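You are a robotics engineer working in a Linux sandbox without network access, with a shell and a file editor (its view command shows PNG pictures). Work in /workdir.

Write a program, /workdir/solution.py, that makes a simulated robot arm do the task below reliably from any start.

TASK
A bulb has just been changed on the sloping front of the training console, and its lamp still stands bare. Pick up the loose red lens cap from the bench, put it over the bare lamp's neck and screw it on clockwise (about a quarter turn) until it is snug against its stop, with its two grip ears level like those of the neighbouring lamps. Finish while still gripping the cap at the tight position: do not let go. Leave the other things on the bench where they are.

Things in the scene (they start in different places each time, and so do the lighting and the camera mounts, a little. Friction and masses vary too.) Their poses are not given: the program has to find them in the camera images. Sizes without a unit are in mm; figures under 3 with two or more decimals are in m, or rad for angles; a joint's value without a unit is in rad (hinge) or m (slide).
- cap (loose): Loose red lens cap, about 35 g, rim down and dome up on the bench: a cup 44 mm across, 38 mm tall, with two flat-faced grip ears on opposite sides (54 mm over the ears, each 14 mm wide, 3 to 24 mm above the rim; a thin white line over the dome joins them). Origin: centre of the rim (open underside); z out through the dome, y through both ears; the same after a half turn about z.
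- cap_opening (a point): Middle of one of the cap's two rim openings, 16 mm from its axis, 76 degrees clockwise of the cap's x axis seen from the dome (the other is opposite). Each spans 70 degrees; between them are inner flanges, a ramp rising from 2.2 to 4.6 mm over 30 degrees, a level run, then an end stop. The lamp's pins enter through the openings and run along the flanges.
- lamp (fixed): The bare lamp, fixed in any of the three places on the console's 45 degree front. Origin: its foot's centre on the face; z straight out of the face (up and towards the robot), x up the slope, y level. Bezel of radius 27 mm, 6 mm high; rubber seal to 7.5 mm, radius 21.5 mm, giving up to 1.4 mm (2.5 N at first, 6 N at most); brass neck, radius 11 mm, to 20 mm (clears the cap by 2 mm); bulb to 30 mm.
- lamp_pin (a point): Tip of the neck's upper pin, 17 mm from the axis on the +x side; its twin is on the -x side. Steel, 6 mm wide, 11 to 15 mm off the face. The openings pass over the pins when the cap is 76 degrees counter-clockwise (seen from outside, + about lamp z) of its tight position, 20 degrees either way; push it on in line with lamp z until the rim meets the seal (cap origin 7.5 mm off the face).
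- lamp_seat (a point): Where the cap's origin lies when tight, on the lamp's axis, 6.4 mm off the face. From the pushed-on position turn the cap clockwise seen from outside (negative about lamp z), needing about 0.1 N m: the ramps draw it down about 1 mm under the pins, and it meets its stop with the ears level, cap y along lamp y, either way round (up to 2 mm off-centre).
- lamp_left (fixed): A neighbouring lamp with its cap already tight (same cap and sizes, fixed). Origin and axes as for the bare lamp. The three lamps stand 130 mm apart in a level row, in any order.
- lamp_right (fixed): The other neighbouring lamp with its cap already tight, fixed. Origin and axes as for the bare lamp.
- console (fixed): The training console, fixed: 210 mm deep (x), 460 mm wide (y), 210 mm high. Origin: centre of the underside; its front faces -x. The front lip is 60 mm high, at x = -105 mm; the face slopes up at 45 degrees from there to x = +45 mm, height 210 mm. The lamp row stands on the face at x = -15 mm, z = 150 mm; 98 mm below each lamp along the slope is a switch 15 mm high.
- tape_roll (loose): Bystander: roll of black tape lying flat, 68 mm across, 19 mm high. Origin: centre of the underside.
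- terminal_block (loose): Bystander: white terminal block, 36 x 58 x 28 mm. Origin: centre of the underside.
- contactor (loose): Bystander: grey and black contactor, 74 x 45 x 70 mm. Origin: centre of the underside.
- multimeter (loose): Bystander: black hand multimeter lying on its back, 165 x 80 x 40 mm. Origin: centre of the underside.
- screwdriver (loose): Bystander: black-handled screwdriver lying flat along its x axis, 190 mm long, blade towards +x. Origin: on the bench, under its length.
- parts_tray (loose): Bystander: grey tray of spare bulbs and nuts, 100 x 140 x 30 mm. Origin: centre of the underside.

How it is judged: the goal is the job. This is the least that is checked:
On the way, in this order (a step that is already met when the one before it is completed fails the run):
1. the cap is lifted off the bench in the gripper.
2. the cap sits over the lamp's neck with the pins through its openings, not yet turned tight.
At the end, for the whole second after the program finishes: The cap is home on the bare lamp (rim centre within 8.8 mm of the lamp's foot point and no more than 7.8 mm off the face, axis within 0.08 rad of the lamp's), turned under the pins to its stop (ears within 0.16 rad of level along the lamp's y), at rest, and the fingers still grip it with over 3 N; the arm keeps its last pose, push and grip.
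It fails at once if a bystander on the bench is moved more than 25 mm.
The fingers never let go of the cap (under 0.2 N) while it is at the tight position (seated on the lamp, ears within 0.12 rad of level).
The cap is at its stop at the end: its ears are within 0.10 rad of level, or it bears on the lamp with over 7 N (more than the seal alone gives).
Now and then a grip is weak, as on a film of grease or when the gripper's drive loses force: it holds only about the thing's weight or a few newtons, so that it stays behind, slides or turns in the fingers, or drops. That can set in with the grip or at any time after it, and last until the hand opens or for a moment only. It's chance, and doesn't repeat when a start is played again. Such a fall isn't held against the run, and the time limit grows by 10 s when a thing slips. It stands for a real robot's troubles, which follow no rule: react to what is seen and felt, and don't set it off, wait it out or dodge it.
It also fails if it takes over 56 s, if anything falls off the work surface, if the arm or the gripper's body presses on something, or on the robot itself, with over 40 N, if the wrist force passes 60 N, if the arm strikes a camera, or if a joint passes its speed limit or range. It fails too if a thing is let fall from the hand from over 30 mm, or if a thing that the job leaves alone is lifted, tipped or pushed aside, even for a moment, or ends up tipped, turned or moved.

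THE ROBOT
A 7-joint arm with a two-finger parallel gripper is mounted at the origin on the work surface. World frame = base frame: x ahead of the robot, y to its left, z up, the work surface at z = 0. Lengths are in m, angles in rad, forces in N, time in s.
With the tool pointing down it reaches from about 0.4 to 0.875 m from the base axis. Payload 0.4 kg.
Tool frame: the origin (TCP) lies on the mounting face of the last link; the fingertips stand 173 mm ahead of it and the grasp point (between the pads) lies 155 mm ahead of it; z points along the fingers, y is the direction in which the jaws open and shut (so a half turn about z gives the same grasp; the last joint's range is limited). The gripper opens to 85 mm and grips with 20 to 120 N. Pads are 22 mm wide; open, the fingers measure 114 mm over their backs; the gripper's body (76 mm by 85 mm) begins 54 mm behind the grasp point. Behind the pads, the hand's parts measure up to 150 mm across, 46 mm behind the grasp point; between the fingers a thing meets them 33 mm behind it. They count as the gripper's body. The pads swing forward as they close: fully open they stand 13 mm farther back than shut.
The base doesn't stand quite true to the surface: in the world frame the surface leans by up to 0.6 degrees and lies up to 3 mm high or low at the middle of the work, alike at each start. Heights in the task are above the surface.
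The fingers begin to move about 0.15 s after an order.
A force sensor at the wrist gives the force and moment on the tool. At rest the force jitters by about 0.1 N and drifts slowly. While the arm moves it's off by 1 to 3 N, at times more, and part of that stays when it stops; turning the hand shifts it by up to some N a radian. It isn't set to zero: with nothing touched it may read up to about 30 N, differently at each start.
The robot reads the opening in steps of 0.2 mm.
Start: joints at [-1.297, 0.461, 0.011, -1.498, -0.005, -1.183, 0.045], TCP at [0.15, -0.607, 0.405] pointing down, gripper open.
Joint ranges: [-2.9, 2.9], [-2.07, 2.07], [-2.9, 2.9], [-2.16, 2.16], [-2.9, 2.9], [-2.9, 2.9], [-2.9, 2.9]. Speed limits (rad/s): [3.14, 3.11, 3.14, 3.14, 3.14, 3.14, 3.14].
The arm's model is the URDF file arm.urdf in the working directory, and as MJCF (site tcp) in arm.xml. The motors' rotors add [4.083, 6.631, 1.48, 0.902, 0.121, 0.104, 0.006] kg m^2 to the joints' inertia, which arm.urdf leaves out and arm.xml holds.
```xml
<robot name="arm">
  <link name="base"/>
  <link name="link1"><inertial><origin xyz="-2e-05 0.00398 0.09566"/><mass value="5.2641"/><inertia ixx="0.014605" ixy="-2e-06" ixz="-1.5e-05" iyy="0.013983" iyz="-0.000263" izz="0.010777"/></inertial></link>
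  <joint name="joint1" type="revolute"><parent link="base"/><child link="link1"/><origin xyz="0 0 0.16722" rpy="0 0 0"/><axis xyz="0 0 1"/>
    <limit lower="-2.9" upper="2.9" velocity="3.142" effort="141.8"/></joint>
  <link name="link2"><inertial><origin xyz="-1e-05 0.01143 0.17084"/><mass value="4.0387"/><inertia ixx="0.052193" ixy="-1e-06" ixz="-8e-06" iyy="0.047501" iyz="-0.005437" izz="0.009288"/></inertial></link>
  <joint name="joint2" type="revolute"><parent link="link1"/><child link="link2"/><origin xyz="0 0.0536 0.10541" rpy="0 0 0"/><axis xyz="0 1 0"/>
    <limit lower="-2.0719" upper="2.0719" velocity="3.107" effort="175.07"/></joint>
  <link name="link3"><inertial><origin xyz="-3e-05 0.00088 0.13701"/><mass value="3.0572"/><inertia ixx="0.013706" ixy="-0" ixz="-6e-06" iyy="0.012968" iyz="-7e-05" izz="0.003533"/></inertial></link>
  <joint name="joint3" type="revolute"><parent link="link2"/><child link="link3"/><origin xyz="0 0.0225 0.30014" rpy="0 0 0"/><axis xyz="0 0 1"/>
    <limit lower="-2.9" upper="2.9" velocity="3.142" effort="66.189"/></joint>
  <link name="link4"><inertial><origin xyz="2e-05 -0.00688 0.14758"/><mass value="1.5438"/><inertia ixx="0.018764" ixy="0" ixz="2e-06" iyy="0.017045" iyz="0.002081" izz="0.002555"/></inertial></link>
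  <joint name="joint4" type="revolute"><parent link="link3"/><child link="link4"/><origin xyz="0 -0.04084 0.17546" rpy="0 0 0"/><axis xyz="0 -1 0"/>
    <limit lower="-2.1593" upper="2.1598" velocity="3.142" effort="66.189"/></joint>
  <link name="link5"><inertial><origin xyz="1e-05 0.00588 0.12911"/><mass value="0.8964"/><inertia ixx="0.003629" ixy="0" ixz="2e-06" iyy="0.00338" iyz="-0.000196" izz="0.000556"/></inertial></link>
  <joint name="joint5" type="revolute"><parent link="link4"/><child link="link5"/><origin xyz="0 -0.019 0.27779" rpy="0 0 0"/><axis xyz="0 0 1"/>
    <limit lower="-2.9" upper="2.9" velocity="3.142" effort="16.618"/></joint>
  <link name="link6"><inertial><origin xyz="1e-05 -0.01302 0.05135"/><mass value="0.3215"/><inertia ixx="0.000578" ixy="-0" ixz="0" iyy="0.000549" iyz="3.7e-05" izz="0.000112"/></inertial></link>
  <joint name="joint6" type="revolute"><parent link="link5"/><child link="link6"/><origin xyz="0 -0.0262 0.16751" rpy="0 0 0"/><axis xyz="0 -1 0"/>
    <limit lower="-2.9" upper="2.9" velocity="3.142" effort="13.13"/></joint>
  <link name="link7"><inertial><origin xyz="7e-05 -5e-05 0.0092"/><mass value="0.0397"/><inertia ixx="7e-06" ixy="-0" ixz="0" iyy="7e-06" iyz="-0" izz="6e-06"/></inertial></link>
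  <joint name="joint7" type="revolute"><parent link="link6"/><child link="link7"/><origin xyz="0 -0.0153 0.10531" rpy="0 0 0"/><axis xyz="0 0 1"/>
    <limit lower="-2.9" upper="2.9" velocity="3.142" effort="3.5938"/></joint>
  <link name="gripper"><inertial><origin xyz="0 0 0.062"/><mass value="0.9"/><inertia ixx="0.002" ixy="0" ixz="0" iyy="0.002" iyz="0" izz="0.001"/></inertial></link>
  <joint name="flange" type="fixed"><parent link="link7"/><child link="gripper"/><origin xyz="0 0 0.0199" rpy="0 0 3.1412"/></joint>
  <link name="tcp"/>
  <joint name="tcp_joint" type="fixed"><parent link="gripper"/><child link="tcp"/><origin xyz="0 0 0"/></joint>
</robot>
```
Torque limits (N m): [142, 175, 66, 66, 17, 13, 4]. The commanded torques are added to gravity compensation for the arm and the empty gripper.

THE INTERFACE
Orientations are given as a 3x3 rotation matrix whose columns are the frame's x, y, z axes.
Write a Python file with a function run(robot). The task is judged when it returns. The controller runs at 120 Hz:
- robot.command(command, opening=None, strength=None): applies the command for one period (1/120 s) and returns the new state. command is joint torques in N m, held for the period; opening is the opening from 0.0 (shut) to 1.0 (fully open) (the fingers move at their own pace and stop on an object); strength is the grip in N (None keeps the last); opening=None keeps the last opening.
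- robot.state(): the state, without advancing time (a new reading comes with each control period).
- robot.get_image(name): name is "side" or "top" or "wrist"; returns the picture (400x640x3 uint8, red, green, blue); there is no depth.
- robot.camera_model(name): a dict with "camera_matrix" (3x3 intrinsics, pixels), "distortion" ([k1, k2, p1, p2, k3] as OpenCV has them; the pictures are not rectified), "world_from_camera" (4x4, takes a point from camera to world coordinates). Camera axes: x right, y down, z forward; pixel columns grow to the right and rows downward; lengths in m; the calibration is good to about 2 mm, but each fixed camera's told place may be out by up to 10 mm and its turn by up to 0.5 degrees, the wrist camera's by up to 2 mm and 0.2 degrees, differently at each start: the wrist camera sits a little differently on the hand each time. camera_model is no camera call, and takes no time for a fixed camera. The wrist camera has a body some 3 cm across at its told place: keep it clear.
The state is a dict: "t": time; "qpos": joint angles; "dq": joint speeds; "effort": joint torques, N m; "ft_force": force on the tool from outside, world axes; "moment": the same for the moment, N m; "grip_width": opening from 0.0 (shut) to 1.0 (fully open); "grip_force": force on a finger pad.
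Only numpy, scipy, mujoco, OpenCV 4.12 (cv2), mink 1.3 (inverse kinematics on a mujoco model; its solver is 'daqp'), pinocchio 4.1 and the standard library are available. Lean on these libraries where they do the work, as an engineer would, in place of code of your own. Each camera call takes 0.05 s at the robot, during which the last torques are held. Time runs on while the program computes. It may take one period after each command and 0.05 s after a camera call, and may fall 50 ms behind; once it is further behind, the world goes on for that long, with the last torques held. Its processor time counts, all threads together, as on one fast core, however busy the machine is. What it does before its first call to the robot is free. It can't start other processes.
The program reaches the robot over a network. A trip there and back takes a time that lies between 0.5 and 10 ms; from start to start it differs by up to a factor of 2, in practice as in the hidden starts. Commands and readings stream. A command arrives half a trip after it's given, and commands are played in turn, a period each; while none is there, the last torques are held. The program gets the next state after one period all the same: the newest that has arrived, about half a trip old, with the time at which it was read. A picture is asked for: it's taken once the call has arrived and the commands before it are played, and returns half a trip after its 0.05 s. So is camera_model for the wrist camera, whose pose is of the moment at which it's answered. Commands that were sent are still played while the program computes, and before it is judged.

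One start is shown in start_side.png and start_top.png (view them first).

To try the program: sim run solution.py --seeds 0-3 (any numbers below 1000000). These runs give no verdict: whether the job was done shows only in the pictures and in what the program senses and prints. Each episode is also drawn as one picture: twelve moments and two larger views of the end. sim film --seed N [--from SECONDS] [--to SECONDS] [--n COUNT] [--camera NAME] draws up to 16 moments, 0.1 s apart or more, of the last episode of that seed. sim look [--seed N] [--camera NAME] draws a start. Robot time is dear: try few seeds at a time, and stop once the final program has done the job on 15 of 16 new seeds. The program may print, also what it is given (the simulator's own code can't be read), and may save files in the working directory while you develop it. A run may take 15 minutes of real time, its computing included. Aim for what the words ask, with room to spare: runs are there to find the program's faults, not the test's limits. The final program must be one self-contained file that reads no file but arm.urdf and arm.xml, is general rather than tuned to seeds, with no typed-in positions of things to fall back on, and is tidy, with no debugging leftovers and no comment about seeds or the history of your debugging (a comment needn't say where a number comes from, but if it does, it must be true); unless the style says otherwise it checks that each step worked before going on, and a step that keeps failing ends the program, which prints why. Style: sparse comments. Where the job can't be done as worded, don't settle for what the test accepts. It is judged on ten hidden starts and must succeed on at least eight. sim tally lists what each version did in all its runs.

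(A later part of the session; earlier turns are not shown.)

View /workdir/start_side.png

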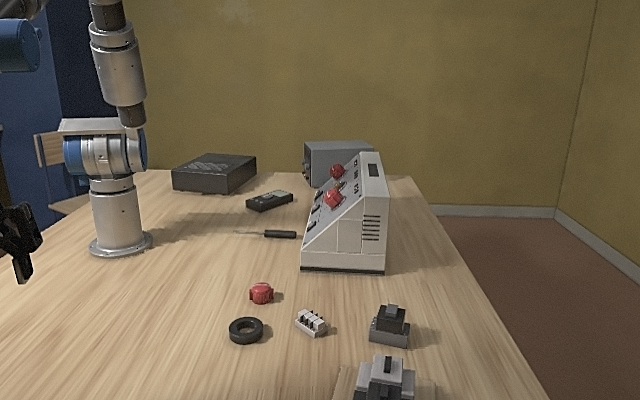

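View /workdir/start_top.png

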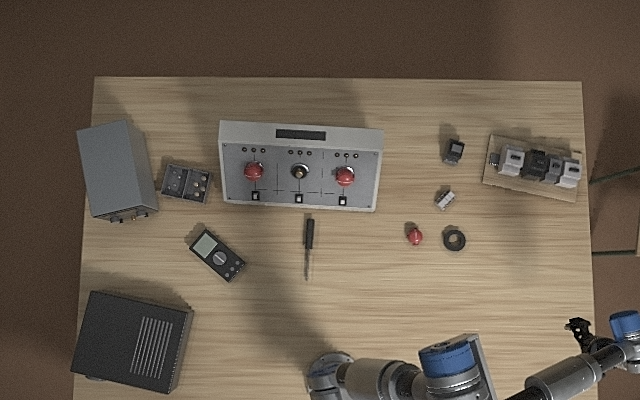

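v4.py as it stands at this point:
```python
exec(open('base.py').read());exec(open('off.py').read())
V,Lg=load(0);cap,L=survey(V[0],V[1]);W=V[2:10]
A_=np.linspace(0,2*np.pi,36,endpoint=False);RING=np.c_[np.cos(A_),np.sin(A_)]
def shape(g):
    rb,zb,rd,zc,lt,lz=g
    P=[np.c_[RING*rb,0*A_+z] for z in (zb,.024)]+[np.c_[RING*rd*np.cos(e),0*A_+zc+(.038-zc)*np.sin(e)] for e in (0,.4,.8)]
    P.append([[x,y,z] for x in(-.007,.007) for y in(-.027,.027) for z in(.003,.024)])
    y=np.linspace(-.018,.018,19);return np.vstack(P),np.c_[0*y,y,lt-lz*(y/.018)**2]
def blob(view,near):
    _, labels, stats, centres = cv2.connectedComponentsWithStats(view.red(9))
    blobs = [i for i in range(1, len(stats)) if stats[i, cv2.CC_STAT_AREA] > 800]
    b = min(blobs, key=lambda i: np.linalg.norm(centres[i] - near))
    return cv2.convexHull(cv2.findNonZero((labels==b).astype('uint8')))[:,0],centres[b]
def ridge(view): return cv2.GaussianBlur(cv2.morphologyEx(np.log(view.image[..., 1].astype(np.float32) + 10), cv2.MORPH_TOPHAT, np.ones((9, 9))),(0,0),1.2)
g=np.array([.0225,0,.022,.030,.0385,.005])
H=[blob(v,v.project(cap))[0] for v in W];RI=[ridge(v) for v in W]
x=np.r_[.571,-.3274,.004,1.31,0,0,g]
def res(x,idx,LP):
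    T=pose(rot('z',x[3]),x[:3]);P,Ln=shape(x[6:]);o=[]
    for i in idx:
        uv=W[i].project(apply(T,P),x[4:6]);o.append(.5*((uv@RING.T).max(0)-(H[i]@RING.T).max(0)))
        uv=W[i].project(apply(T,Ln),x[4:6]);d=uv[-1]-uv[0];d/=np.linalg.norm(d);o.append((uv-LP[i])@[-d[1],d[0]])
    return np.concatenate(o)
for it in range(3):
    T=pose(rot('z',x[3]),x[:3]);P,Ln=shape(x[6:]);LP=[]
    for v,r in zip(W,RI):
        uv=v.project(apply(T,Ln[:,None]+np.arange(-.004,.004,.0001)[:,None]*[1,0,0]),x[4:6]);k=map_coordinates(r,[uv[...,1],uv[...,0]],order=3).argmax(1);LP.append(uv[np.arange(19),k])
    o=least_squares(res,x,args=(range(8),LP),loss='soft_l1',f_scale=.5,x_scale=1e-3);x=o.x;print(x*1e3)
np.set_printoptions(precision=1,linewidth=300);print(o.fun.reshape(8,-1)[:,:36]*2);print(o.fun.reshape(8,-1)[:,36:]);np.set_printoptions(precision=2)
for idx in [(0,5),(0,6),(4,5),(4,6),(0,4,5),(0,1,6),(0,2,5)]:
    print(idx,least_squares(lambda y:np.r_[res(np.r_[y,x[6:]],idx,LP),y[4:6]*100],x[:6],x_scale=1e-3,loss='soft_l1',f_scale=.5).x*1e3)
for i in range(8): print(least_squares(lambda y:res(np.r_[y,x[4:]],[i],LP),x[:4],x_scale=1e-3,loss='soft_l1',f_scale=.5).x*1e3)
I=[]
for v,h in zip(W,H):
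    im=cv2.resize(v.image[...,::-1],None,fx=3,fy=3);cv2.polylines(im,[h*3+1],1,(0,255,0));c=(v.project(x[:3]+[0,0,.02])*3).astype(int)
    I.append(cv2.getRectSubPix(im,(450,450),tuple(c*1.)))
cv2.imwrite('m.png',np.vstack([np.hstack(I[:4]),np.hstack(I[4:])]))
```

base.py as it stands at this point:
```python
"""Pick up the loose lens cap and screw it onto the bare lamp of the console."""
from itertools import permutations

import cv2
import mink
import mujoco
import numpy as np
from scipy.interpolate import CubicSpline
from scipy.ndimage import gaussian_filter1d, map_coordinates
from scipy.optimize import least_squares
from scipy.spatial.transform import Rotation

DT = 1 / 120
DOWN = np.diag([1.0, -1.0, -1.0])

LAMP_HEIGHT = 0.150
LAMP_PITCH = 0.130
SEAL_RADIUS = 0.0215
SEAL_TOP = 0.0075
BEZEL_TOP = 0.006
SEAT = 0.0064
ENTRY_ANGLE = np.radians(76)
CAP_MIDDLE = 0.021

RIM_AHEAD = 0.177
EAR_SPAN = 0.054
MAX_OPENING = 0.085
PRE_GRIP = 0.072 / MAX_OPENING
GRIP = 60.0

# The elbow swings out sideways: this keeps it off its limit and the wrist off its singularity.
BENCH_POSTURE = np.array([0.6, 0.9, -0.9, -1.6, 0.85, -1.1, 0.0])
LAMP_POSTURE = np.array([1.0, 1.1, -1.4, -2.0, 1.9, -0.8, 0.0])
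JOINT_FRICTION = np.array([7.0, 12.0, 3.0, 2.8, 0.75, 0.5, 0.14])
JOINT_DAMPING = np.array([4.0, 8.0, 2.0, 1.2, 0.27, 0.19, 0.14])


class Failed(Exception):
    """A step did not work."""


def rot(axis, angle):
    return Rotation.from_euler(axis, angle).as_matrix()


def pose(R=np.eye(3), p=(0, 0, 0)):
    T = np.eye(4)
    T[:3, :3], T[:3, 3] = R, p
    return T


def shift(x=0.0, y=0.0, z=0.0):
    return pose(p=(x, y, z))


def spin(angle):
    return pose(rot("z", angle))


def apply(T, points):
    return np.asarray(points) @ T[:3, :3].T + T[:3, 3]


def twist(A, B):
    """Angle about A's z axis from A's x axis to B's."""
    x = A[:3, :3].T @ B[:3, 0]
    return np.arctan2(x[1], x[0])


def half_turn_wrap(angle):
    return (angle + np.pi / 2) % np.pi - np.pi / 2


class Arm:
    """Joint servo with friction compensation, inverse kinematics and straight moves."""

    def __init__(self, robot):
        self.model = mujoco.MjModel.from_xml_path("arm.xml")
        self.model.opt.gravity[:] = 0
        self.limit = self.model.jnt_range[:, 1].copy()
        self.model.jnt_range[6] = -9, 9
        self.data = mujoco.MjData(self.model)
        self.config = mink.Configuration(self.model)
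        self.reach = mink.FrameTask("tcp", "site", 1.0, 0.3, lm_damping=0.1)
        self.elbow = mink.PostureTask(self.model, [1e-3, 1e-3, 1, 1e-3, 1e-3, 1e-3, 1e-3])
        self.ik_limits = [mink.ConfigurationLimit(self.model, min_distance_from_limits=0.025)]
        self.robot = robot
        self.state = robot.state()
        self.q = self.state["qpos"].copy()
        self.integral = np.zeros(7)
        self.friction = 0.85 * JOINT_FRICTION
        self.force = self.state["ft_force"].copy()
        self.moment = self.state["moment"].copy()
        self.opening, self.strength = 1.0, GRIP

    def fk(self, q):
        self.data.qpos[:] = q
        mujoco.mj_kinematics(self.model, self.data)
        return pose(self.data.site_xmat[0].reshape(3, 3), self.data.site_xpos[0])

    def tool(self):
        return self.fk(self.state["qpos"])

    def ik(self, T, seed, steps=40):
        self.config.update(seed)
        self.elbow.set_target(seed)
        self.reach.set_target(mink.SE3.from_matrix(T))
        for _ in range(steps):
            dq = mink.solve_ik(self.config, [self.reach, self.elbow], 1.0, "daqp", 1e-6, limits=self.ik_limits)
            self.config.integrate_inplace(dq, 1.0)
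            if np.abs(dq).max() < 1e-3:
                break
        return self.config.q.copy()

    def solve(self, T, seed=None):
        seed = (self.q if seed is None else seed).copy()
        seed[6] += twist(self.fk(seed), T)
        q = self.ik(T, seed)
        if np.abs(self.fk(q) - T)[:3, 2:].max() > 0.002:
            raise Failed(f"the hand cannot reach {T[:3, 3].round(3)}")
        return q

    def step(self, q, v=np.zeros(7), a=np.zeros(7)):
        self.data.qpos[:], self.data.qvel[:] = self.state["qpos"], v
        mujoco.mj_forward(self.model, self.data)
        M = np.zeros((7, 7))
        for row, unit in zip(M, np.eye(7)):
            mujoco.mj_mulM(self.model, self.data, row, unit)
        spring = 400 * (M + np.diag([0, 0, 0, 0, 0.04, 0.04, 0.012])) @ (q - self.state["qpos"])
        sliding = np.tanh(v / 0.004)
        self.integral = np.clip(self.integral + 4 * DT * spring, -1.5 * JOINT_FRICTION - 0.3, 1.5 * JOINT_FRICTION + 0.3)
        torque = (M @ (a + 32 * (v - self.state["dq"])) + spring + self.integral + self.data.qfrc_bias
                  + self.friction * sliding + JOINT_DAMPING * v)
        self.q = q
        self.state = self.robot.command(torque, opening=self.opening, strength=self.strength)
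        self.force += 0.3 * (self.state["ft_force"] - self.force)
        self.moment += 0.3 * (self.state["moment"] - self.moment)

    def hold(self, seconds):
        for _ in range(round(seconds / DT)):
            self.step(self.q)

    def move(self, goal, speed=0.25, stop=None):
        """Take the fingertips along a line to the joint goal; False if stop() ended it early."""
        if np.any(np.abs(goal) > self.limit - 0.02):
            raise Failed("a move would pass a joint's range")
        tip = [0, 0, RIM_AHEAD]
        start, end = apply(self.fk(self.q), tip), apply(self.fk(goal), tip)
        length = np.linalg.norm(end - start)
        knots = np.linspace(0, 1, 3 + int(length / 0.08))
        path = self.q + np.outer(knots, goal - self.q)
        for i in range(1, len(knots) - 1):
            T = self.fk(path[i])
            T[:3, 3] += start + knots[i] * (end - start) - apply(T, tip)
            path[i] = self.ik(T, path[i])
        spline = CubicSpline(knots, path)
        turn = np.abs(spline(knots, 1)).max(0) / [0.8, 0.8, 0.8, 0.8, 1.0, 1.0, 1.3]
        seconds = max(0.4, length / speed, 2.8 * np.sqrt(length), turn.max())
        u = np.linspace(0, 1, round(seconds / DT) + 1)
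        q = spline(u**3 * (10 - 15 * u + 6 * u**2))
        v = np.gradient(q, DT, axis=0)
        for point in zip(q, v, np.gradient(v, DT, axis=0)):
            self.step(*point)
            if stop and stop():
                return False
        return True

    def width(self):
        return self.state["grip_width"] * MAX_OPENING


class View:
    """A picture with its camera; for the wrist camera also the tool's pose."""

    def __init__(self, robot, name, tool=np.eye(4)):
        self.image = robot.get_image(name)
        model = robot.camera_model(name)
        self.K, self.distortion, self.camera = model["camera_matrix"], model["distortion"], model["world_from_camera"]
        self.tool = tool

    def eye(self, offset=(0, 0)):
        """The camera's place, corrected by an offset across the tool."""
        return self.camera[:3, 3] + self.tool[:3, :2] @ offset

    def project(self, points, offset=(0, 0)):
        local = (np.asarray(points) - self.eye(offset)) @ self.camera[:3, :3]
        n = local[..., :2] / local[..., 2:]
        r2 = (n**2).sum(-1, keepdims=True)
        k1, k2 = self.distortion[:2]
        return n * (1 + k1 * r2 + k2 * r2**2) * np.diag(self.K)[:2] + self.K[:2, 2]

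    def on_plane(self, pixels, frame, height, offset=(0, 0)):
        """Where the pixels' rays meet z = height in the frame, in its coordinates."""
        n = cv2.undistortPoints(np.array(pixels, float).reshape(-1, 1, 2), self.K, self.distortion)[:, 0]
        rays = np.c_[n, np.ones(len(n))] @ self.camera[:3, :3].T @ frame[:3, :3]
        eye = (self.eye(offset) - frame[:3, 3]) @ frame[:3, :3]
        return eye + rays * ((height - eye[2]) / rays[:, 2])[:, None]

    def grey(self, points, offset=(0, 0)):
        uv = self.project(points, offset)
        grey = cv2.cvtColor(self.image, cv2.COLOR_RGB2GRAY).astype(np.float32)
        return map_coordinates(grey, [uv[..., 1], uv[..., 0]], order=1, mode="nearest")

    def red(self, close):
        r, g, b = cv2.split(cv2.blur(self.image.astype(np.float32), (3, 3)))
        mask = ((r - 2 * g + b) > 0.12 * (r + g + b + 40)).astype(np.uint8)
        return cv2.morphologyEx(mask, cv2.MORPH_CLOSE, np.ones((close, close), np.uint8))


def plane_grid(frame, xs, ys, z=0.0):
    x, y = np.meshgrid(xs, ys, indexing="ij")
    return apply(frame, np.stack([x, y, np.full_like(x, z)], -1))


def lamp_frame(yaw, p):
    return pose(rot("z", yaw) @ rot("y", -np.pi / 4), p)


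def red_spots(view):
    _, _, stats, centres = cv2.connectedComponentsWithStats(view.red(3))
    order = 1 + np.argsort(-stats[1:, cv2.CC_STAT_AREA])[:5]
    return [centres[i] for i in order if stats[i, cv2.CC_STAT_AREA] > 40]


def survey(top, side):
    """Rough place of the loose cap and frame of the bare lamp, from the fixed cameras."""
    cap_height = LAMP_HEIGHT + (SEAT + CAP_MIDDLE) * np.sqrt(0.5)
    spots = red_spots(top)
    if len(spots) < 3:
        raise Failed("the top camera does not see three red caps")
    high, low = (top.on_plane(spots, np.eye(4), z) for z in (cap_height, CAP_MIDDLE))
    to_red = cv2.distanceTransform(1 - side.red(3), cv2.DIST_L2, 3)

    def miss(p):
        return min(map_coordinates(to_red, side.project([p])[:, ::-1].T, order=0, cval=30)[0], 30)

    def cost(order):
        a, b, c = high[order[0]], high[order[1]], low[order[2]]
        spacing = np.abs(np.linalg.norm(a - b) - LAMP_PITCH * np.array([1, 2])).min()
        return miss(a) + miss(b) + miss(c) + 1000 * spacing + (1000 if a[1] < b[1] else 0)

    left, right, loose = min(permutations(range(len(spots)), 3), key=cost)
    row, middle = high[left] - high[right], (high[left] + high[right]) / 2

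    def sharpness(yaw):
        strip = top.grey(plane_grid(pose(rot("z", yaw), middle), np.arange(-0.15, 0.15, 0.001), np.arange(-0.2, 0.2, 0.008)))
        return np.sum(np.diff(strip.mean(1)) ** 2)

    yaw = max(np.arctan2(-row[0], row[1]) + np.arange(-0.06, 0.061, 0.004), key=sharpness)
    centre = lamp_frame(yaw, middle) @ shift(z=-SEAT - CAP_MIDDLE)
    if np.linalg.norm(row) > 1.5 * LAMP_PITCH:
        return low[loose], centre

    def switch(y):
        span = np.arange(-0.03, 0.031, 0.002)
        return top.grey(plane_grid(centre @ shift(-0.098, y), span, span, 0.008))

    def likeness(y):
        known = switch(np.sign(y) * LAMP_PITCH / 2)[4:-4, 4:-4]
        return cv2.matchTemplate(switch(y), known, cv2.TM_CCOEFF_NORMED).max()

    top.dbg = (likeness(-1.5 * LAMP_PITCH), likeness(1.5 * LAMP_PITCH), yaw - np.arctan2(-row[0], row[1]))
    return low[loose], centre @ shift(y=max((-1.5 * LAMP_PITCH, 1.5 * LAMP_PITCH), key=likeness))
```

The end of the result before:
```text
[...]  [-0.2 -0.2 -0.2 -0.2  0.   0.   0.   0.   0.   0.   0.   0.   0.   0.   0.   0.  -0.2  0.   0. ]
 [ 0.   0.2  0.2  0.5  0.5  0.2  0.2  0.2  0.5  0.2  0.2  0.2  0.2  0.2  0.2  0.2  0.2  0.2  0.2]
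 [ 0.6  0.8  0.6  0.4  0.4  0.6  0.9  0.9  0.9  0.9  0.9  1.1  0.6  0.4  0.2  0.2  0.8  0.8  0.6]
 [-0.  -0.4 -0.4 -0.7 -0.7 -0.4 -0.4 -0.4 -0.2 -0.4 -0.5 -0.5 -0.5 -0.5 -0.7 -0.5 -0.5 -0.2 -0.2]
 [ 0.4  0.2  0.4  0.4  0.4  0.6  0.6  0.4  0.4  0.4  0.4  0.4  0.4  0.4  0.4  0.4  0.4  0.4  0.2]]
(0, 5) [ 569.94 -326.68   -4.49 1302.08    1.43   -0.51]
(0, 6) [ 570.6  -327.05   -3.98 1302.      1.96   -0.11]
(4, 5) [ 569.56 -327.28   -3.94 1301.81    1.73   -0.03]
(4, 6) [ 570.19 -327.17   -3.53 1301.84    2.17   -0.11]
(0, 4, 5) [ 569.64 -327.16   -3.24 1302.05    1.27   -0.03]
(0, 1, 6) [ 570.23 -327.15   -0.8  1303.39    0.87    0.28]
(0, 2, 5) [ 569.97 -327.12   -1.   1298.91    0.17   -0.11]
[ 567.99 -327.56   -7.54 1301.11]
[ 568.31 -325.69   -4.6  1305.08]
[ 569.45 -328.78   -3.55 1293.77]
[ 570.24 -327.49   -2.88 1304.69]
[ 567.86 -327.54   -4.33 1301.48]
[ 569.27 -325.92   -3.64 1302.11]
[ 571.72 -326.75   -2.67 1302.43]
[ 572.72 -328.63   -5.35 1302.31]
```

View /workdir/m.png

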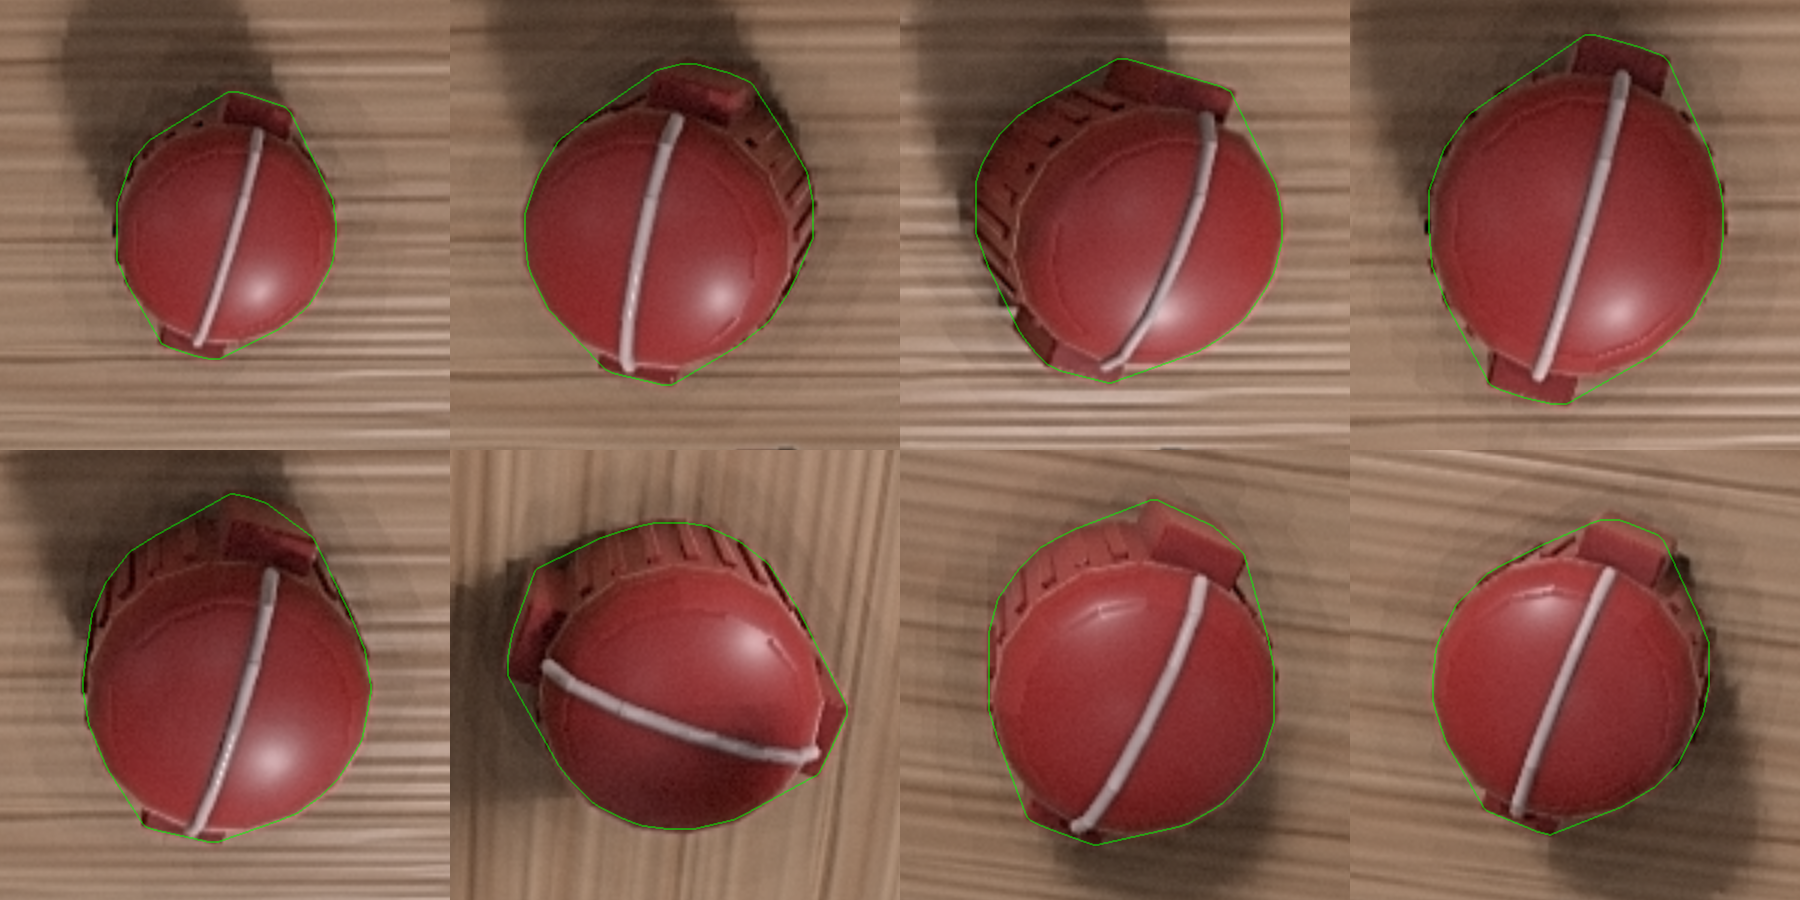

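```bash
cd /workdir; sed -e 's/rb,zb,rd,zc,lt,lz=g/rb,zb,rd,zc,ez,lz=g;lt=.0385/' -e 's/for z in(.003,.024)/for z in(ez,.024)/' -e 's/g=np.array(\[.0225,0,.022,.030,.0385,.005\])/g=np.array([.0225,0.005,.022,.030,.008,.004])/' v4.py > v5.py; python v5.py | grep -v '^ \[\|^\[\['
```

```text
[ 570.35 -327.31    1.29 1302.97   -0.07    0.1    22.44    4.85   21.09   30.24   13.27    3.02]
[ 570.34 -327.31    1.33 1303.     -0.1     0.1    22.44    4.84   21.08   30.25   13.34    2.9 ]
[ 570.34 -327.3     1.33 1302.67   -0.1     0.1    22.44    4.86   21.08   30.26   13.36    2.9 ]
(0, 5) [ 570.43 -327.13   -1.69 1300.47    1.13   -0.15]
(0, 6) [ 570.17 -327.01   -0.57 1306.99    0.66   -0.2 ]
(4, 5) [ 570.71 -327.29   -0.19 1301.78    0.59   -0.25]
(4, 6) [ 570.43 -327.22    0.86 1306.92   -0.2    -0.24]
(0, 4, 5) [ 570.55 -327.29   -0.6  1302.6     0.77   -0.13]
(0, 1, 6) [ 570.11 -327.08    1.15 1303.59   -0.03   -0.01]
(0, 2, 5) [ 570.56 -327.34    0.54 1299.5     0.28   -0.03]
[ 568.59 -327.58   -4.69 1304.64]
[ 569.73 -326.58   -0.7  1298.51]
[ 570.13 -328.05   -0.33 1299.11]
[ 569.89 -327.49   -2.38 1305.55]
[ 570.61 -327.55    1.04 1305.27]
[ 570.21 -326.29   -0.88 1295.42]
[ 570.34 -326.87    0.73 1309.3 ]
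[ 571.09 -327.94   -0.9  1301.72]
```

```bash
cd /workdir; python - <<'E'
s=open('base.py').read()
s=s.replace('''    top.dbg = (likeness(-1.5 * LAMP_PITCH), likeness(1.5 * LAMP_PITCH), yaw - np.arctan2(-row[0], row[1]))
''','')
s=s.replace('''    """A step did not work."""
''','''    """A step did not work."""


class Slipped(Failed):
    """The cap has to be picked up afresh."""
''')
s=s.replace("[1e-3, 1e-3, 1, 1e-3, 1e-3, 1e-3, 1e-3]","[1e-4, 1e-4, 5e-3, 1e-4, 1e-4, 1e-4, 1e-4]").replace('"daqp", 1e-6','"daqp", 1e-9')
s=s.replace('''def red_spots(view):
    _, _, stats, centres = cv2.connectedComponentsWithStats(view.red(3))
''','''def red_spots(view, ignore=()):
    mask = view.red(3)
    for p in ignore:
        radius = 0.055 * view.K[0, 0] / np.linalg.norm(p - view.eye())
        cv2.circle(mask, tuple(view.project(p).astype(int)), int(radius), 0, -1)
    _, _, stats, centres = cv2.connectedComponentsWithStats(mask)
''')
s=s.replace('"""Rough place of the loose cap and frame of the bare lamp, from the fixed cameras."""','"""Roughly, from the fixed cameras: the loose cap, the fitted caps and the bare lamp\'s frame."""')
s=s.replace("return low[loose], centre","return low[loose], high[[left, right]], centre")
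s=s.replace('''# The elbow swings''','''PUSH = 5.0
SNUG = 0.35

# The elbow swings''').replace("GRIP = 60.0\n\nPUSH","GRIP = 60.0\nPUSH")
s=s.replace('''

class Failed(''','''
# The parts of the cap that look red, and its white line, as fitted to wrist pictures.
RING = np.array([[np.cos(a), np.sin(a), 0] for a in np.radians(np.arange(0, 360, 10))])
CAP_OUTLINE = np.vstack(
    [RING * r + [0, 0, z] for r, z in [(0.0224, 0.005), (0.0224, 0.024), (0.0211, 0.0302), (0.0194, 0.0332), (0.0147, 0.0358)]]
    + [[x, y, z] for x in (-0.007, 0.007) for y in (-0.027, 0.027) for z in (0.012, 0.024)])
CAP_LINE = np.array([[0, 0.018 * s, 0.0385 - 0.003 * s * s] for s in np.linspace(-1, 1, 19)])


class Failed(''',1)
s+='''

class CapSight:
    """The cap's red outline and white line in one wrist picture."""

    def __init__(self, view, near):
        _, labels, stats, centres = cv2.connectedComponentsWithStats(view.red(9))
        blobs = [i for i in range(1, len(stats)) if stats[i, cv2.CC_STAT_AREA] > 1200]
        if not blobs:
            raise Slipped("the wrist camera does not see the cap")
        blob = min(blobs, key=lambda i: np.linalg.norm(centres[i] - view.project(near)))
        hull = cv2.convexHull(cv2.findNonZero((labels == blob).astype(np.uint8)))
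        inside = cv2.fillConvexPoly(np.zeros(labels.shape, np.float32), hull, 1)
        ridge = cv2.morphologyEx(np.log(view.image[..., 1] + np.float32(10)), cv2.MORPH_TOPHAT, np.ones((11, 11)))
        self.view, self.centre = view, centres[blob]
        self.extent = (hull[:, 0] @ RING[:, :2].T).max(0)
        self.ridge = cv2.GaussianBlur(ridge * inside, (0, 0), 1.4)

    def whiteness(self, points, offset):
        uv = self.view.project(points, offset)
        return map_coordinates(self.ridge, [uv[..., 1], uv[..., 0]], order=1)

    def guess(self, base, offset):
        """The pose of the cap, supposing it stands on the frame's xy plane."""
        x, y, _ = self.view.on_plane(self.centre, base, CAP_MIDDLE + 0.002, offset)[0]
        across = np.arange(-0.003, 0.0031, 0.001)
        lines = CAP_LINE + across[:, None, None] * [1, 0, 0]
        poses = [base @ shift(x, y) @ spin(a) for a in np.radians(np.arange(-90, 90, 3))]
        score = self.whiteness(np.array([apply(T, lines) for T in poses]), offset).mean(-1)
        turn, side = np.unravel_index(score.argmax(), score.shape)
        return poses[turn] @ shift(across[side])

    def trace(self, cap, offset):
        points = apply(cap, CAP_LINE[:, None] + np.arange(-0.005, 0.005, 0.0001)[:, None] * [1, 0, 0])
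        white = gaussian_filter1d(self.whiteness(points, offset), 3, axis=1)
        self.line = self.view.project(points[np.arange(len(points)), white.argmax(1)], offset)
        self.contrast = np.median(white.max(1))

    def misfit(self, cap, offset):
        """Pixel errors of the outline and of the line. The low wall mirrors the bench, so it counts for little."""
        extent = self.view.project(apply(cap, CAP_OUTLINE), offset) @ RING[:, :2].T
        weight = np.where(CAP_OUTLINE[extent.argmax(0), 2] > 0.02, 0.5, 0.15)
        line = self.view.project(apply(cap, CAP_LINE), offset)
        along = (line[-1] - line[0]) / np.linalg.norm(line[-1] - line[0])
        return weight * (extent.max(0) - self.extent), (line - self.line) @ [-along[1], along[0]]


def fit_cap(sights, guess, offset, spread=(0.02, 0.02, 0.02), offset_spread=1e-6):
    """Refine the cap's place and turn about its axis, and the camera's offset. None if it does not fit."""
    scale = np.r_[spread, 0.5, offset_spread, offset_spread]

    def unpack(x):
        x = x * scale
        return guess @ shift(*x[:3]) @ spin(x[3]), offset + x[4:]

    def errors(x):
        found = unpack(x)
        return np.concatenate([part for sight in sights for part in sight.misfit(*found)] + [0.5 * x])

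    x = np.zeros(6)
    for _ in range(2):
        for sight in sights:
            sight.trace(*unpack(x))
        x = least_squares(errors, x, loss="soft_l1", f_scale=0.5, ftol=1e-3, max_nfev=20).x
    found = unpack(x)
    for sight in sights:
        outline, line = (np.median(np.abs(part)) for part in sight.misfit(*found))
        DBG('   fit', round(outline, 2), round(line, 2), round(float(sight.contrast), 2))
        if outline > 1.5 or line > 1.5 or sight.contrast < 0.15:
            return None, offset
    return found


def seal_edge(view, lamp, offset, band):
    """Pixels on the black seal's outer edge, and their heights off the face."""
    facing = RING @ apply(np.linalg.inv(lamp), view.eye(offset)) > SEAL_RADIUS
    heights = np.where(facing, BEZEL_TOP, SEAL_TOP)
    radii = SEAL_RADIUS + np.arange(-band, band, 0.0001)
    points = apply(lamp, RING[:, None] * radii[:, None] + heights[:, None, None] * [0, 0, 1])
    rise = gaussian_filter1d(view.grey(points, offset), 3, axis=1, order=1)
    return view.project(points[np.arange(len(RING)), rise.argmax(1)], offset), heights


def find_seal(view, lamp, offset):
    """Search the face around the lamp's supposed place for the dark ring."""
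    span = np.arange(-60, 61) * 0.001
    face = np.log(view.grey(plane_grid(lamp, span, span, SEAL_TOP), offset) + 10)
    radius = np.hypot(*np.mgrid[-26:27, -26:27])
    ring = ((radius < 13) | (radius > 21)).astype(np.float32)
    score = cv2.matchTemplate(face, ring, cv2.TM_CCOEFF_NORMED, mask=(radius <= 26).astype(np.float32))
    i, j = np.unravel_index(np.nanargmax(score), score.shape)
    DBG('   ring', score.max(), span[i + 26], span[j + 26])
    return lamp @ shift(span[i + 26], span[j + 26])


def fit_lamp(view, lamp, offset):
    for band in (0.004, 0.0025, 0.002):
        pixels, heights = seal_edge(view, lamp, offset, band)

        def errors(mm):
            edge = view.on_plane(pixels, lamp @ shift(*mm / 1000), heights, offset)
            return 1000 * (np.hypot(edge[:, 0], edge[:, 1]) - SEAL_RADIUS)

        fit = least_squares(errors, np.zeros(3), loss="cauchy", f_scale=0.25, ftol=1e-4)
        lamp = lamp @ shift(*fit.x / 1000)
    share = np.mean(np.abs(fit.fun) < 0.4)
    DBG('   lamp', lamp[:3, 3] @ lamp[:3, :3] * 1e3, share)
    return lamp if share > 0.6 else None


class Job:
    def __init__(self, robot):
        self.robot = robot
        self.arm = Arm(robot)
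        self.offset = np.zeros(2)
        self.spot, self.fitted_caps, self.lamp = survey(View(robot, "top"), View(robot, "side"))
        self.grasp = self.in_hand = self.tight = None
        self.unloaded = {}

    def do(self):
        for _ in range(4):
            try:
                self.pick()
                self.carry()
                self.push_on()
                self.tighten()
                return
            except Slipped as why:
                print(f"{self.arm.state['t']:.1f} s: {why}; starting over")
                self.recover()
        raise Failed("the cap could not be held")

    def look(self):
        self.arm.hold(0.25)
        return View(self.robot, "wrist", self.arm.tool())

    def go(self, goal, speed=0.3, limit=20.0):
        """Move to a tool pose or to joint angles; False if a force over the limit stopped the move."""
        arm = self.arm
        q = arm.solve(goal) if goal.ndim == 2 else goal
        before = arm.force.copy()
        if arm.move(q, speed, stop=lambda: np.linalg.norm(arm.force - before) > limit):
            return True
        arm.q, arm.integral = arm.state["qpos"].copy(), np.zeros(7)
        return False

    def travel(self, goal, speed=0.3):
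        if not self.go(goal, speed):
            raise Failed("the hand ran into something")

    def squeeze(self):
        """Close on the ears and note where the cap sits in the hand."""
        self.arm.opening = 0.0
        self.arm.hold(0.55)
        self.in_hand = pose(DOWN, (0, 0, RIM_AHEAD))
        self.in_hand = self.see_in_hand(self.look())
        DBG('  grip', self.arm.width(), self.arm.state['grip_force'])
        return self.in_hand is not None and self.firm()

    def release(self):
        self.arm.opening = PRE_GRIP
        self.arm.hold(0.6)

    def firm(self):
        return abs(self.arm.width() - EAR_SPAN) < 0.003 and self.arm.state["grip_force"] > 10

    def see_in_hand(self, view):
        expected = view.tool @ self.in_hand
        sight = CapSight(view, apply(expected, [0, 0, CAP_MIDDLE]))
        cap, _ = fit_cap([sight], expected, self.offset, spread=(0.02, 0.02, 1e-6))
        if cap is not None: DBG('  inhand %.2f' % self.arm.state['t'], (np.linalg.inv(view.tool) @ cap)[:3, 3] * 1e3, round(twist(view.tool, cap), 3), self.arm.width(), self.arm.state['grip_force'])
        return None if cap is None else np.linalg.inv(view.tool) @ cap

    def held(self, view):
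        """Whether the cap is still firmly where it was gripped."""
        now = self.see_in_hand(view) if self.firm() else None
        return (now is not None and np.linalg.norm(now[:3, 3] - self.in_hand[:3, 3]) < 0.0012
                and abs(twist(now, self.in_hand)) < 0.06)

    def find_loose_cap(self):
        """Three views give the cap's pose and, as the hand turns between them, the camera's offset."""
        arm = self.arm
        bench = pose(p=(*self.spot[:2], 0))
        seed = BENCH_POSTURE + [np.arctan2(self.spot[1], self.spot[0]), 0, 0, 0, 0, 0, 0]
        self.travel(arm.solve(hand_on(bench, 0.10) @ shift(-0.02), seed))
        sights = [CapSight(self.look(), self.spot)]
        cap, _ = fit_cap(sights, sights[0].guess(bench, self.offset), self.offset, spread=(0.02, 0.02, 0.003))
        if cap is None:
            raise Failed("the cap is not standing on its rim")
        angle = half_turn_wrap(twist(arm.fk(arm.q), cap))
        turns = [a for a in angle + np.pi * np.arange(-1, 2) if abs(arm.q[6] + a) < 2.7]
        angle = min(turns, key=lambda a: abs(abs(a) - 2.3))
        cap = cap if abs(angle) < np.pi / 2 else cap @ spin(np.pi)
        seed = arm.q + [0, 0, 0, 0, 0, 0, angle]
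        for goal in (hand_on(cap, 0.08) @ shift(-0.06), hand_on(cap, 0.05)):
            self.travel(arm.solve(goal, seed))
            sights.append(CapSight(self.look(), self.spot))
        cap, self.offset = fit_cap(sights, cap, self.offset, offset_spread=0.003)
        if cap is None:
            raise Slipped("the views of the cap disagree")
        DBG('  cap', cap[:3, 3] * 1e3, 'offset', self.offset * 1e3, 'spot', self.spot * 1e3)
        return cap

    def pick(self):
        self.arm.opening, self.grasp = PRE_GRIP, None
        self.grasp = self.find_loose_cap()
        self.spot = apply(self.grasp, [0, 0, CAP_MIDDLE])
        self.travel(hand_on(self.grasp, 0.045))
        self.grasp_q = self.arm.q
        if not self.go(hand_on(self.grasp), speed=0.05, limit=6.0):
            raise Slipped("the fingers met something on the way down")
        if not self.squeeze():
            raise Slipped("the grip is not firm")
        self.travel(hand_on(self.grasp, 0.012))
        if not self.held(self.look()):
            raise Slipped("the cap did not come up with the hand")

    def clear_of_console(self, T):
        """The same tool pose, with the fingers raised over the bystanders and off the console's face."""
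        tip = apply(T, [0, 0, RIM_AHEAD])
        raised = np.r_[tip[:2], max(tip[2], 0.10)]
        normal = self.lamp[:3, 2]
        raised += normal * max(0, 0.12 - (raised - self.lamp[:3, 3]) @ normal)
        return shift(*raised - tip) @ T

    def carry(self):
        """Take the cap to the lamp, holding it to one side so that the camera sees past it."""
        arm = self.arm
        self.travel(self.clear_of_console(arm.fk(arm.q)))
        if not self.firm():
            raise Slipped("the grip gave way on lifting")
        seated = arm.solve(hand_on(self.lamp, 0.03), LAMP_POSTURE)
        choices = [k for k in range(-2, 3) if ENTRY_ANGLE - 2.5 < seated[6] + k * np.pi < 2.5]
        k = min(choices, key=lambda k: abs(seated[6] + k * np.pi - arm.q[6]))
        self.lamp = self.lamp @ spin(k * np.pi)
        seated[6] += k * np.pi
        self.travel(arm.solve(hand_on(self.lamp, 0.075) @ shift(-0.035), seated))
        self.locate_lamp(0.0)

    def locate_lamp(self, angle):
        for _ in range(3):
            view = self.look()
            if not self.held(view):
                raise Slipped("the cap moved in the fingers")
            lamp = fit_lamp(view, find_seal(view, self.lamp, self.offset), self.offset)
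            if lamp is not None:
                self.lamp = lamp
                self.unloaded[angle] = np.r_[self.arm.force, self.arm.moment]
                return
        raise Failed("the bare lamp is not where the top camera saw it")

    def load(self):
        """Force on the hand in lamp axes and torque about the lamp; the sensor's zero depends on the hand's turn."""
        share = self.hand_angle() / ENTRY_ANGLE
        zero = share * self.unloaded[ENTRY_ANGLE] + (1 - share) * self.unloaded[0.0]
        R = self.lamp[:3, :3]
        return (self.arm.force - zero[:3]) @ R, (self.arm.moment - zero[3:]) @ R[:, 2]

    def hand_angle(self):
        """Counter-clockwise from the tight position."""
        return twist(self.lamp, self.arm.tool())

    def rim_height(self):
        return apply(np.linalg.inv(self.lamp) @ self.arm.tool(), [0, 0, RIM_AHEAD])[2]

    def comply(self, until, seconds, spin_rate=lambda torque: 0.0, settle=0.0):
        """Press the cap on, giving way sideways and turning it, till until() has held for the settling time."""
        arm = self.arm
        T, velocity, met = arm.fk(arm.q), np.zeros(4), 0.0
        for _ in range(round(seconds / DT)):
            force, torque = self.load()
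            sideways = 0.001 * (force[:2] - np.clip(force[:2], -1.5, 1.5))
            height = self.rim_height()
            inward = (0.0025 if height > 0.011 else 0.0012) * (force[2] - PUSH)
            if height < SEAT - 0.004:
                inward = max(inward, 0)
            velocity += 0.25 * (np.r_[np.clip([*sideways, inward], -0.015, 0.015), spin_rate(torque)] - velocity)
            T = shift(*self.lamp[:3, :3] @ velocity[:3] * DT) @ T @ spin(-velocity[3] * DT)
            q = arm.ik(T, arm.q, steps=1)
            arm.step(q, (q - arm.q) / DT)
            TRACE(self, force, torque)
            met = met + DT if until(force, torque) else 0.0
            if met > settle:
                return True
        return False

    def push_on(self):
        for nudge in ((0, 0), (0.0012, 0), (-0.0006, 0.001), (-0.0006, -0.001)):
            self.travel(hand_on(self.lamp @ spin(ENTRY_ANGLE), 0.045) @ shift(-0.04))
            self.locate_lamp(ENTRY_ANGLE)
            entry = self.lamp @ spin(ENTRY_ANGLE) @ shift(*nudge)
            off_centre = shift(*-self.in_hand[:2, 3])
            self.travel(hand_on(entry, 0.036) @ off_centre)
            self.go(hand_on(entry, 0.023) @ off_centre, limit=4.0)
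            self.comply(lambda force, _: force[2] > 3.0 or self.rim_height() < SEAT - 0.003, 4.0, settle=0.25)
            DBG('  pushed', self.rim_height() * 1e3, self.load())
            if not self.held(self.look()):
                self.regrip()
            if self.rim_height() < SEAL_TOP + 0.0035:
                return
            self.travel(hand_on(entry, 0.045))
        raise Failed("the cap does not go over the lamp's neck")

    def see_on_lamp(self):
        """The cap's pose if it is over the neck, else None."""
        view = self.look()
        sight = CapSight(view, apply(self.lamp, [0, 0, SEAT + CAP_MIDDLE]))
        base = self.lamp @ spin(self.hand_angle()) @ shift(z=SEAL_TOP)
        guess = base @ spin(twist(base, sight.guess(base, self.offset)))
        cap, _ = fit_cap([sight], guess, self.offset, spread=(0.0005, 0.0005, 0.005))
        if cap is None:
            return None
        x, y, z = apply(np.linalg.inv(self.lamp), cap[:3, 3])
        DBG('  onlamp', np.array([x, y, z]) * 1e3, twist(self.lamp, cap), self.hand_angle())
        return cap if np.hypot(x, y) < 0.005 and z < 0.014 else None

    def turn_back(self, angle):
        goal = min(self.hand_angle() + angle, ENTRY_ANGLE)
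        self.comply(lambda *_: self.hand_angle() > goal, 2.0, lambda _: -0.7)

    def regrip(self):
        """Take a new hold of the cap where it hangs on the neck, but never at the tight position."""
        print(f"{self.arm.state['t']:.1f} s: the grip slipped at the lamp; gripping again")
        for _ in range(4):
            cap = self.see_on_lamp()
            if cap is None:
                raise Slipped("the cap slipped before it was over the neck")
            if twist(self.lamp, cap) < 0.25:
                self.turn_back(0.5)
                continue
            self.release()
            cap = self.see_on_lamp()
            if cap is None:
                raise Slipped("the cap came off the lamp")
            angle = twist(self.lamp, cap)
            height = SEAT if angle < 0.5 else SEAL_TOP
            self.travel(hand_on(self.lamp @ spin(angle), height))
            if self.squeeze():
                self.comply(lambda force, _: force[2] > 3.0, 1.5, settle=0.1)
                return
            self.in_hand = pose(DOWN, (0, 0, RIM_AHEAD))
        raise Failed("the cap could not be gripped again")

    def tighten(self):
        def clockwise(torque):
            gain = 3.5 if self.hand_angle() > 0.2 else 1.2
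            return -np.clip(gain * (SNUG - torque), -0.3, 0.9)

        def ended(_, torque):
            return torque > 0.85 * SNUG or self.hand_angle() < -0.2 or not self.firm()

        for _ in range(4):
            self.comply(ended, 6.0, clockwise, settle=0.25)
            at_stop = self.load()[1] > 0.7 * SNUG
            DBG('  turned', self.hand_angle(), self.rim_height() * 1e3, self.load())
            cap = self.see_on_lamp()
            if at_stop and cap is not None and abs(twist(self.lamp, cap)) < 0.09:
                self.comply(ended, 1.0, clockwise, settle=0.1)
                if self.firm():
                    return
            if self.held(self.look()):
                self.turn_back(0.5)
            else:
                self.regrip()
        raise Failed("the cap does not reach its stop")

    def recover(self):
        """Stand the cap back on the bench if it is still in the fingers; otherwise look for it."""
        arm = self.arm
        tool = arm.fk(arm.q)
        at_lamp = tool[2, 2] > -0.9
        if at_lamp and self.rim_height() < 0.07:
            self.travel(tool @ shift(z=self.rim_height() - 0.075))
        if self.holding():
            if at_lamp:
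                self.travel(arm.solve(self.clear_of_console(hand_on(self.grasp)), self.grasp_q))
            if apply(arm.tool(), [0, 0, RIM_AHEAD])[2] > 0.05:
                self.travel(hand_on(self.grasp, 0.04))
        if self.holding():
            self.go(hand_on(self.grasp), speed=0.04, limit=4.0)
        self.release()
        if not at_lamp:
            self.travel(shift(z=max(0, 0.10 + RIM_AHEAD - arm.tool()[2, 3])) @ arm.fk(arm.q))
        self.spot = self.search()

    def holding(self):
        return self.arm.opening == 0 and self.arm.width() > 0.03

    def search(self):
        for _ in range(2):
            for name in ("top", "side"):
                self.arm.hold(0.1)
                view = View(self.robot, name)
                spots = red_spots(view, ignore=self.fitted_caps)
                if spots:
                    return view.on_plane(spots[0], np.eye(4), CAP_MIDDLE)[0]
            self.travel(self.clear_of_console(shift(y=-0.2) @ self.arm.fk(self.arm.q)))
        raise Failed("the cap is nowhere to be seen")


def run(robot):
    try:
        Job(robot).do()
        print("the cap is tight")
    except Failed as why:
        print(f"stopped: {why}")
'''
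s=s.replace('''def twist(A''','''def hand_on(cap, back=0.0):
    """The tool pose that holds a cap at this pose, drawn back along its axis."""
    return cap @ pose(DOWN, (0, 0, RIM_AHEAD + back))


def twist(A''')
s=s.replace("self.in_hand = self.tight = None","self.grasp_q = self.in_hand = None").replace("SEAL_RADIUS = 0.0215","SEAL_RADIUS = 0.0214")
open('dev.py','w').write(s)
E
cat > hooks.py <<'E'

np.set_printoptions(precision=2,suppress=True,linewidth=150)
TR=[]
def DBG(*a): print(*[round(float(x),4) if isinstance(x,(float,np.floating)) else x for x in a])
def TRACE(j,f,t): TR.append(np.r_[j.arm.state['t'],apply(np.linalg.inv(j.lamp)@j.arm.tool(),[0,0,RIM_AHEAD])*1e3,j.hand_angle(),f,t,j.arm.width()*1e3,j.arm.state['grip_force']])
_run=run
def run(robot):
    r=Rec(robot)
    try: _run(r)
    finally:
        r.save()
        import os;np.save('d/t_%d.npy'%(len([f for f in os.listdir('d') if f.startswith('r_')])-1),np.array(TR))
E
cat > k3.py <<'E'
exec(open('dev.py').read());exec(open('off.py').read())
S,L=pickle.load(open('d/r_0.pkl','rb'));A=Arm(Fake(S[3]))
for x,y,yaw in [(.58,-.08,-.2),(.59,0.05,0),(.59,.05,.22),(.59,.2,.22),(.62,-.09,.2),(.7,.28,-.22),(.7,-.1,.22),(.58,.25,.22)]:
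  l=lamp_frame(yaw,[x,y,.15]);t=time.time();s=A.solve(hand_on(l,.03),LAMP_POSTURE);print(x,y,yaw,s,time.time()-t)
  for k in (0,1):
    for T in [hand_on(l@spin(k*np.pi),.075)@shift(-.035),hand_on(l@spin(k*np.pi+ENTRY_ANGLE),.045)@shift(-.04)]:
      try: q=A.solve(T,s);print('    ',q,np.abs(A.fk(q)-T).max().round(5))
      except Failed as e: print(e)
for p in [(.43,-.2),(.4,-.33),(.6,-.35),(.45,0),(.4,.1),(.5,.25)]:
  for z in (0,.1):
    try:print(p,A.solve(hand_on(pose(p=(*p,0)),z)@shift(-.02),BENCH_POSTURE+[np.arctan2(p[1],p[0]),0,0,0,0,0,0]))
    except Failed as e: print(e)
E
python k3.py
```

```text
0.58 -0.08 -0.2 [ 0.9   0.96 -1.4  -2.09  1.94 -0.76 -1.35] 0.002582550048828125
the hand cannot reach [ 0.38 -0.04  0.3 ]
     [ 0.82  0.9  -1.4  -2.13  1.94 -0.8  -2.8 ] 0.0
     [ 0.99  0.73 -1.4  -2.05  1.64 -0.58  1.96] 0.0
     [ 1.02  0.9  -1.4  -2.07  1.82 -0.64  0.62] 0.0
0.59 0.05 0 [ 1.12  0.98 -1.4  -2.07  1.93 -0.75 -1.31] 0.0005061626434326172
the hand cannot reach [0.39 0.05 0.3 ]
     [ 1.05  0.91 -1.4  -2.12  1.93 -0.78 -2.76] 0.0
     [ 1.21  0.75 -1.4  -2.03  1.63 -0.58  2.01] 0.0
     [ 1.24  0.93 -1.4  -2.05  1.81 -0.64  0.67] 0.0
0.59 0.05 0.22 [ 0.97  0.97 -1.4  -2.07  1.96 -1.   -1.59] 0.0004253387451171875
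the hand cannot reach [0.39 0.01 0.3 ]
     [ 0.87  0.95 -1.4  -2.08  1.94 -1.07 -3.  ] 0.0
     [ 1.05  0.75 -1.4  -2.03  1.73 -0.83  1.66] 0.0
     [ 1.11  0.89 -1.4  -2.08  1.89 -0.86  0.32] 0.0
0.59 0.2 0.22 [ 1.33  1.04 -1.4  -2.    1.91 -0.76 -1.22] 0.0009157657623291016
     [ 1.45  0.9  -1.4  -2.12  1.88 -0.65 -1.28] 0.0
     [ 1.27  0.98 -1.4  -2.05  1.93 -0.79 -2.67] 0.0
     [ 1.4   0.84 -1.4  -1.97  1.65 -0.63 -4.21] 0.0
     [ 1.44  0.99 -1.4  -1.97  1.8  -0.67  0.75] 0.0
0.62 -0.09 0.2 [ 0.57  1.06 -1.4  -1.95  1.97 -1.27 -1.73] 0.000568389892578125
     [ 0.56  0.96 -1.4  -2.05  1.9  -1.27 -1.83] 0.0
     [ 0.46  1.06 -1.4  -1.93  1.95 -1.34 -3.11] 0.0
     [ 0.61  0.88 -1.4  -1.91  1.79 -1.16  1.49] 0.0
     [ 0.69  0.97 -1.4  -1.98  1.91 -1.16  0.13] 0.0
0.7 0.28 -0.22 [ 1.33  1.31 -1.4  -1.54  1.24 -0.63  0.08] 0.0005331039428710938
     [ 1.45  1.27 -1.4  -1.64  1.17 -0.61  0.15] 0.0
     [ 1.35  1.27 -1.4  -1.64  1.3  -0.6  -1.36] 0.0
     [ 1.34  1.2  -1.4  -1.52  1.07 -0.65 -2.98] 0.0
     [ 1.34  1.3  -1.4  -1.46  1.12 -0.66  2.04] 0.0
0.7 -0.1 0.22 [ 0.49  1.17 -1.4  -1.75  2.   -1.29 -1.61] 0.0005314350128173828
     [ 0.49  1.09 -1.4  -1.86  1.96 -1.31 -1.71] 0.0
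     [ 0.4   1.16 -1.4  -1.73  1.99 -1.35 -2.98] 0.0
     [ 0.51  1.03 -1.4  -1.72  1.86 -1.24  1.59] 0.0
     [ 0.59  1.1  -1.4  -1.79  1.95 -1.22  0.24] 0.0
0.58 0.25 0.22 [ 1.44  1.06 -1.4  -1.97  1.86 -0.69 -1.06] 0.0009677410125732422
     [ 1.57  0.94 -1.4  -2.08  1.82 -0.59 -1.09] 0.0
     [ 1.39  1.   -1.4  -2.03  1.89 -0.71 -2.52] 0.0
     [ 1.5   0.88 -1.4  -1.94  1.58 -0.58 -4.04] 0.0
     [ 1.53  1.03 -1.4  -1.93  1.72 -0.62  0.93] 0.0
(0.43, -0.2) [ 0.25  0.91 -0.9  -1.91  0.99 -0.84 -1.2 ]
(0.43, -0.2) [ 0.28  0.67 -0.9  -1.89  0.66 -0.91 -0.94]
(0.4, -0.33) [-0.05  0.97 -0.9  -1.79  0.97 -0.9  -1.41]
(0.4, -0.33) [-0.03  0.75 -0.9  -1.77  0.7  -0.97 -1.22]
(0.6, -0.35) [-0.05  1.17 -0.9  -1.3   0.94 -1.11 -1.06]
(0.6, -0.35) [-0.05  1.02 -0.9  -1.27  0.8  -1.21 -0.98]
(0.45, 0) [ 0.72  0.88 -0.9  -1.98  1.   -0.81 -0.77]
(0.45, 0) [ 0.77  0.62 -0.9  -1.96  0.63 -0.88 -0.47]
(0.4, 0.1) [ 1.01  0.84 -0.9  -2.07  1.01 -0.76 -0.54]
(0.4, 0.1) [ 1.07  0.54 -0.9  -2.05  0.58 -0.83 -0.18]
(0.5, 0.25) [ 1.11  1.01 -0.9  -1.69  0.96 -0.94 -0.18]
(0.5, 0.25) [ 1.12  0.81 -0.9  -1.67  0.73 -1.03 -0.02]
```

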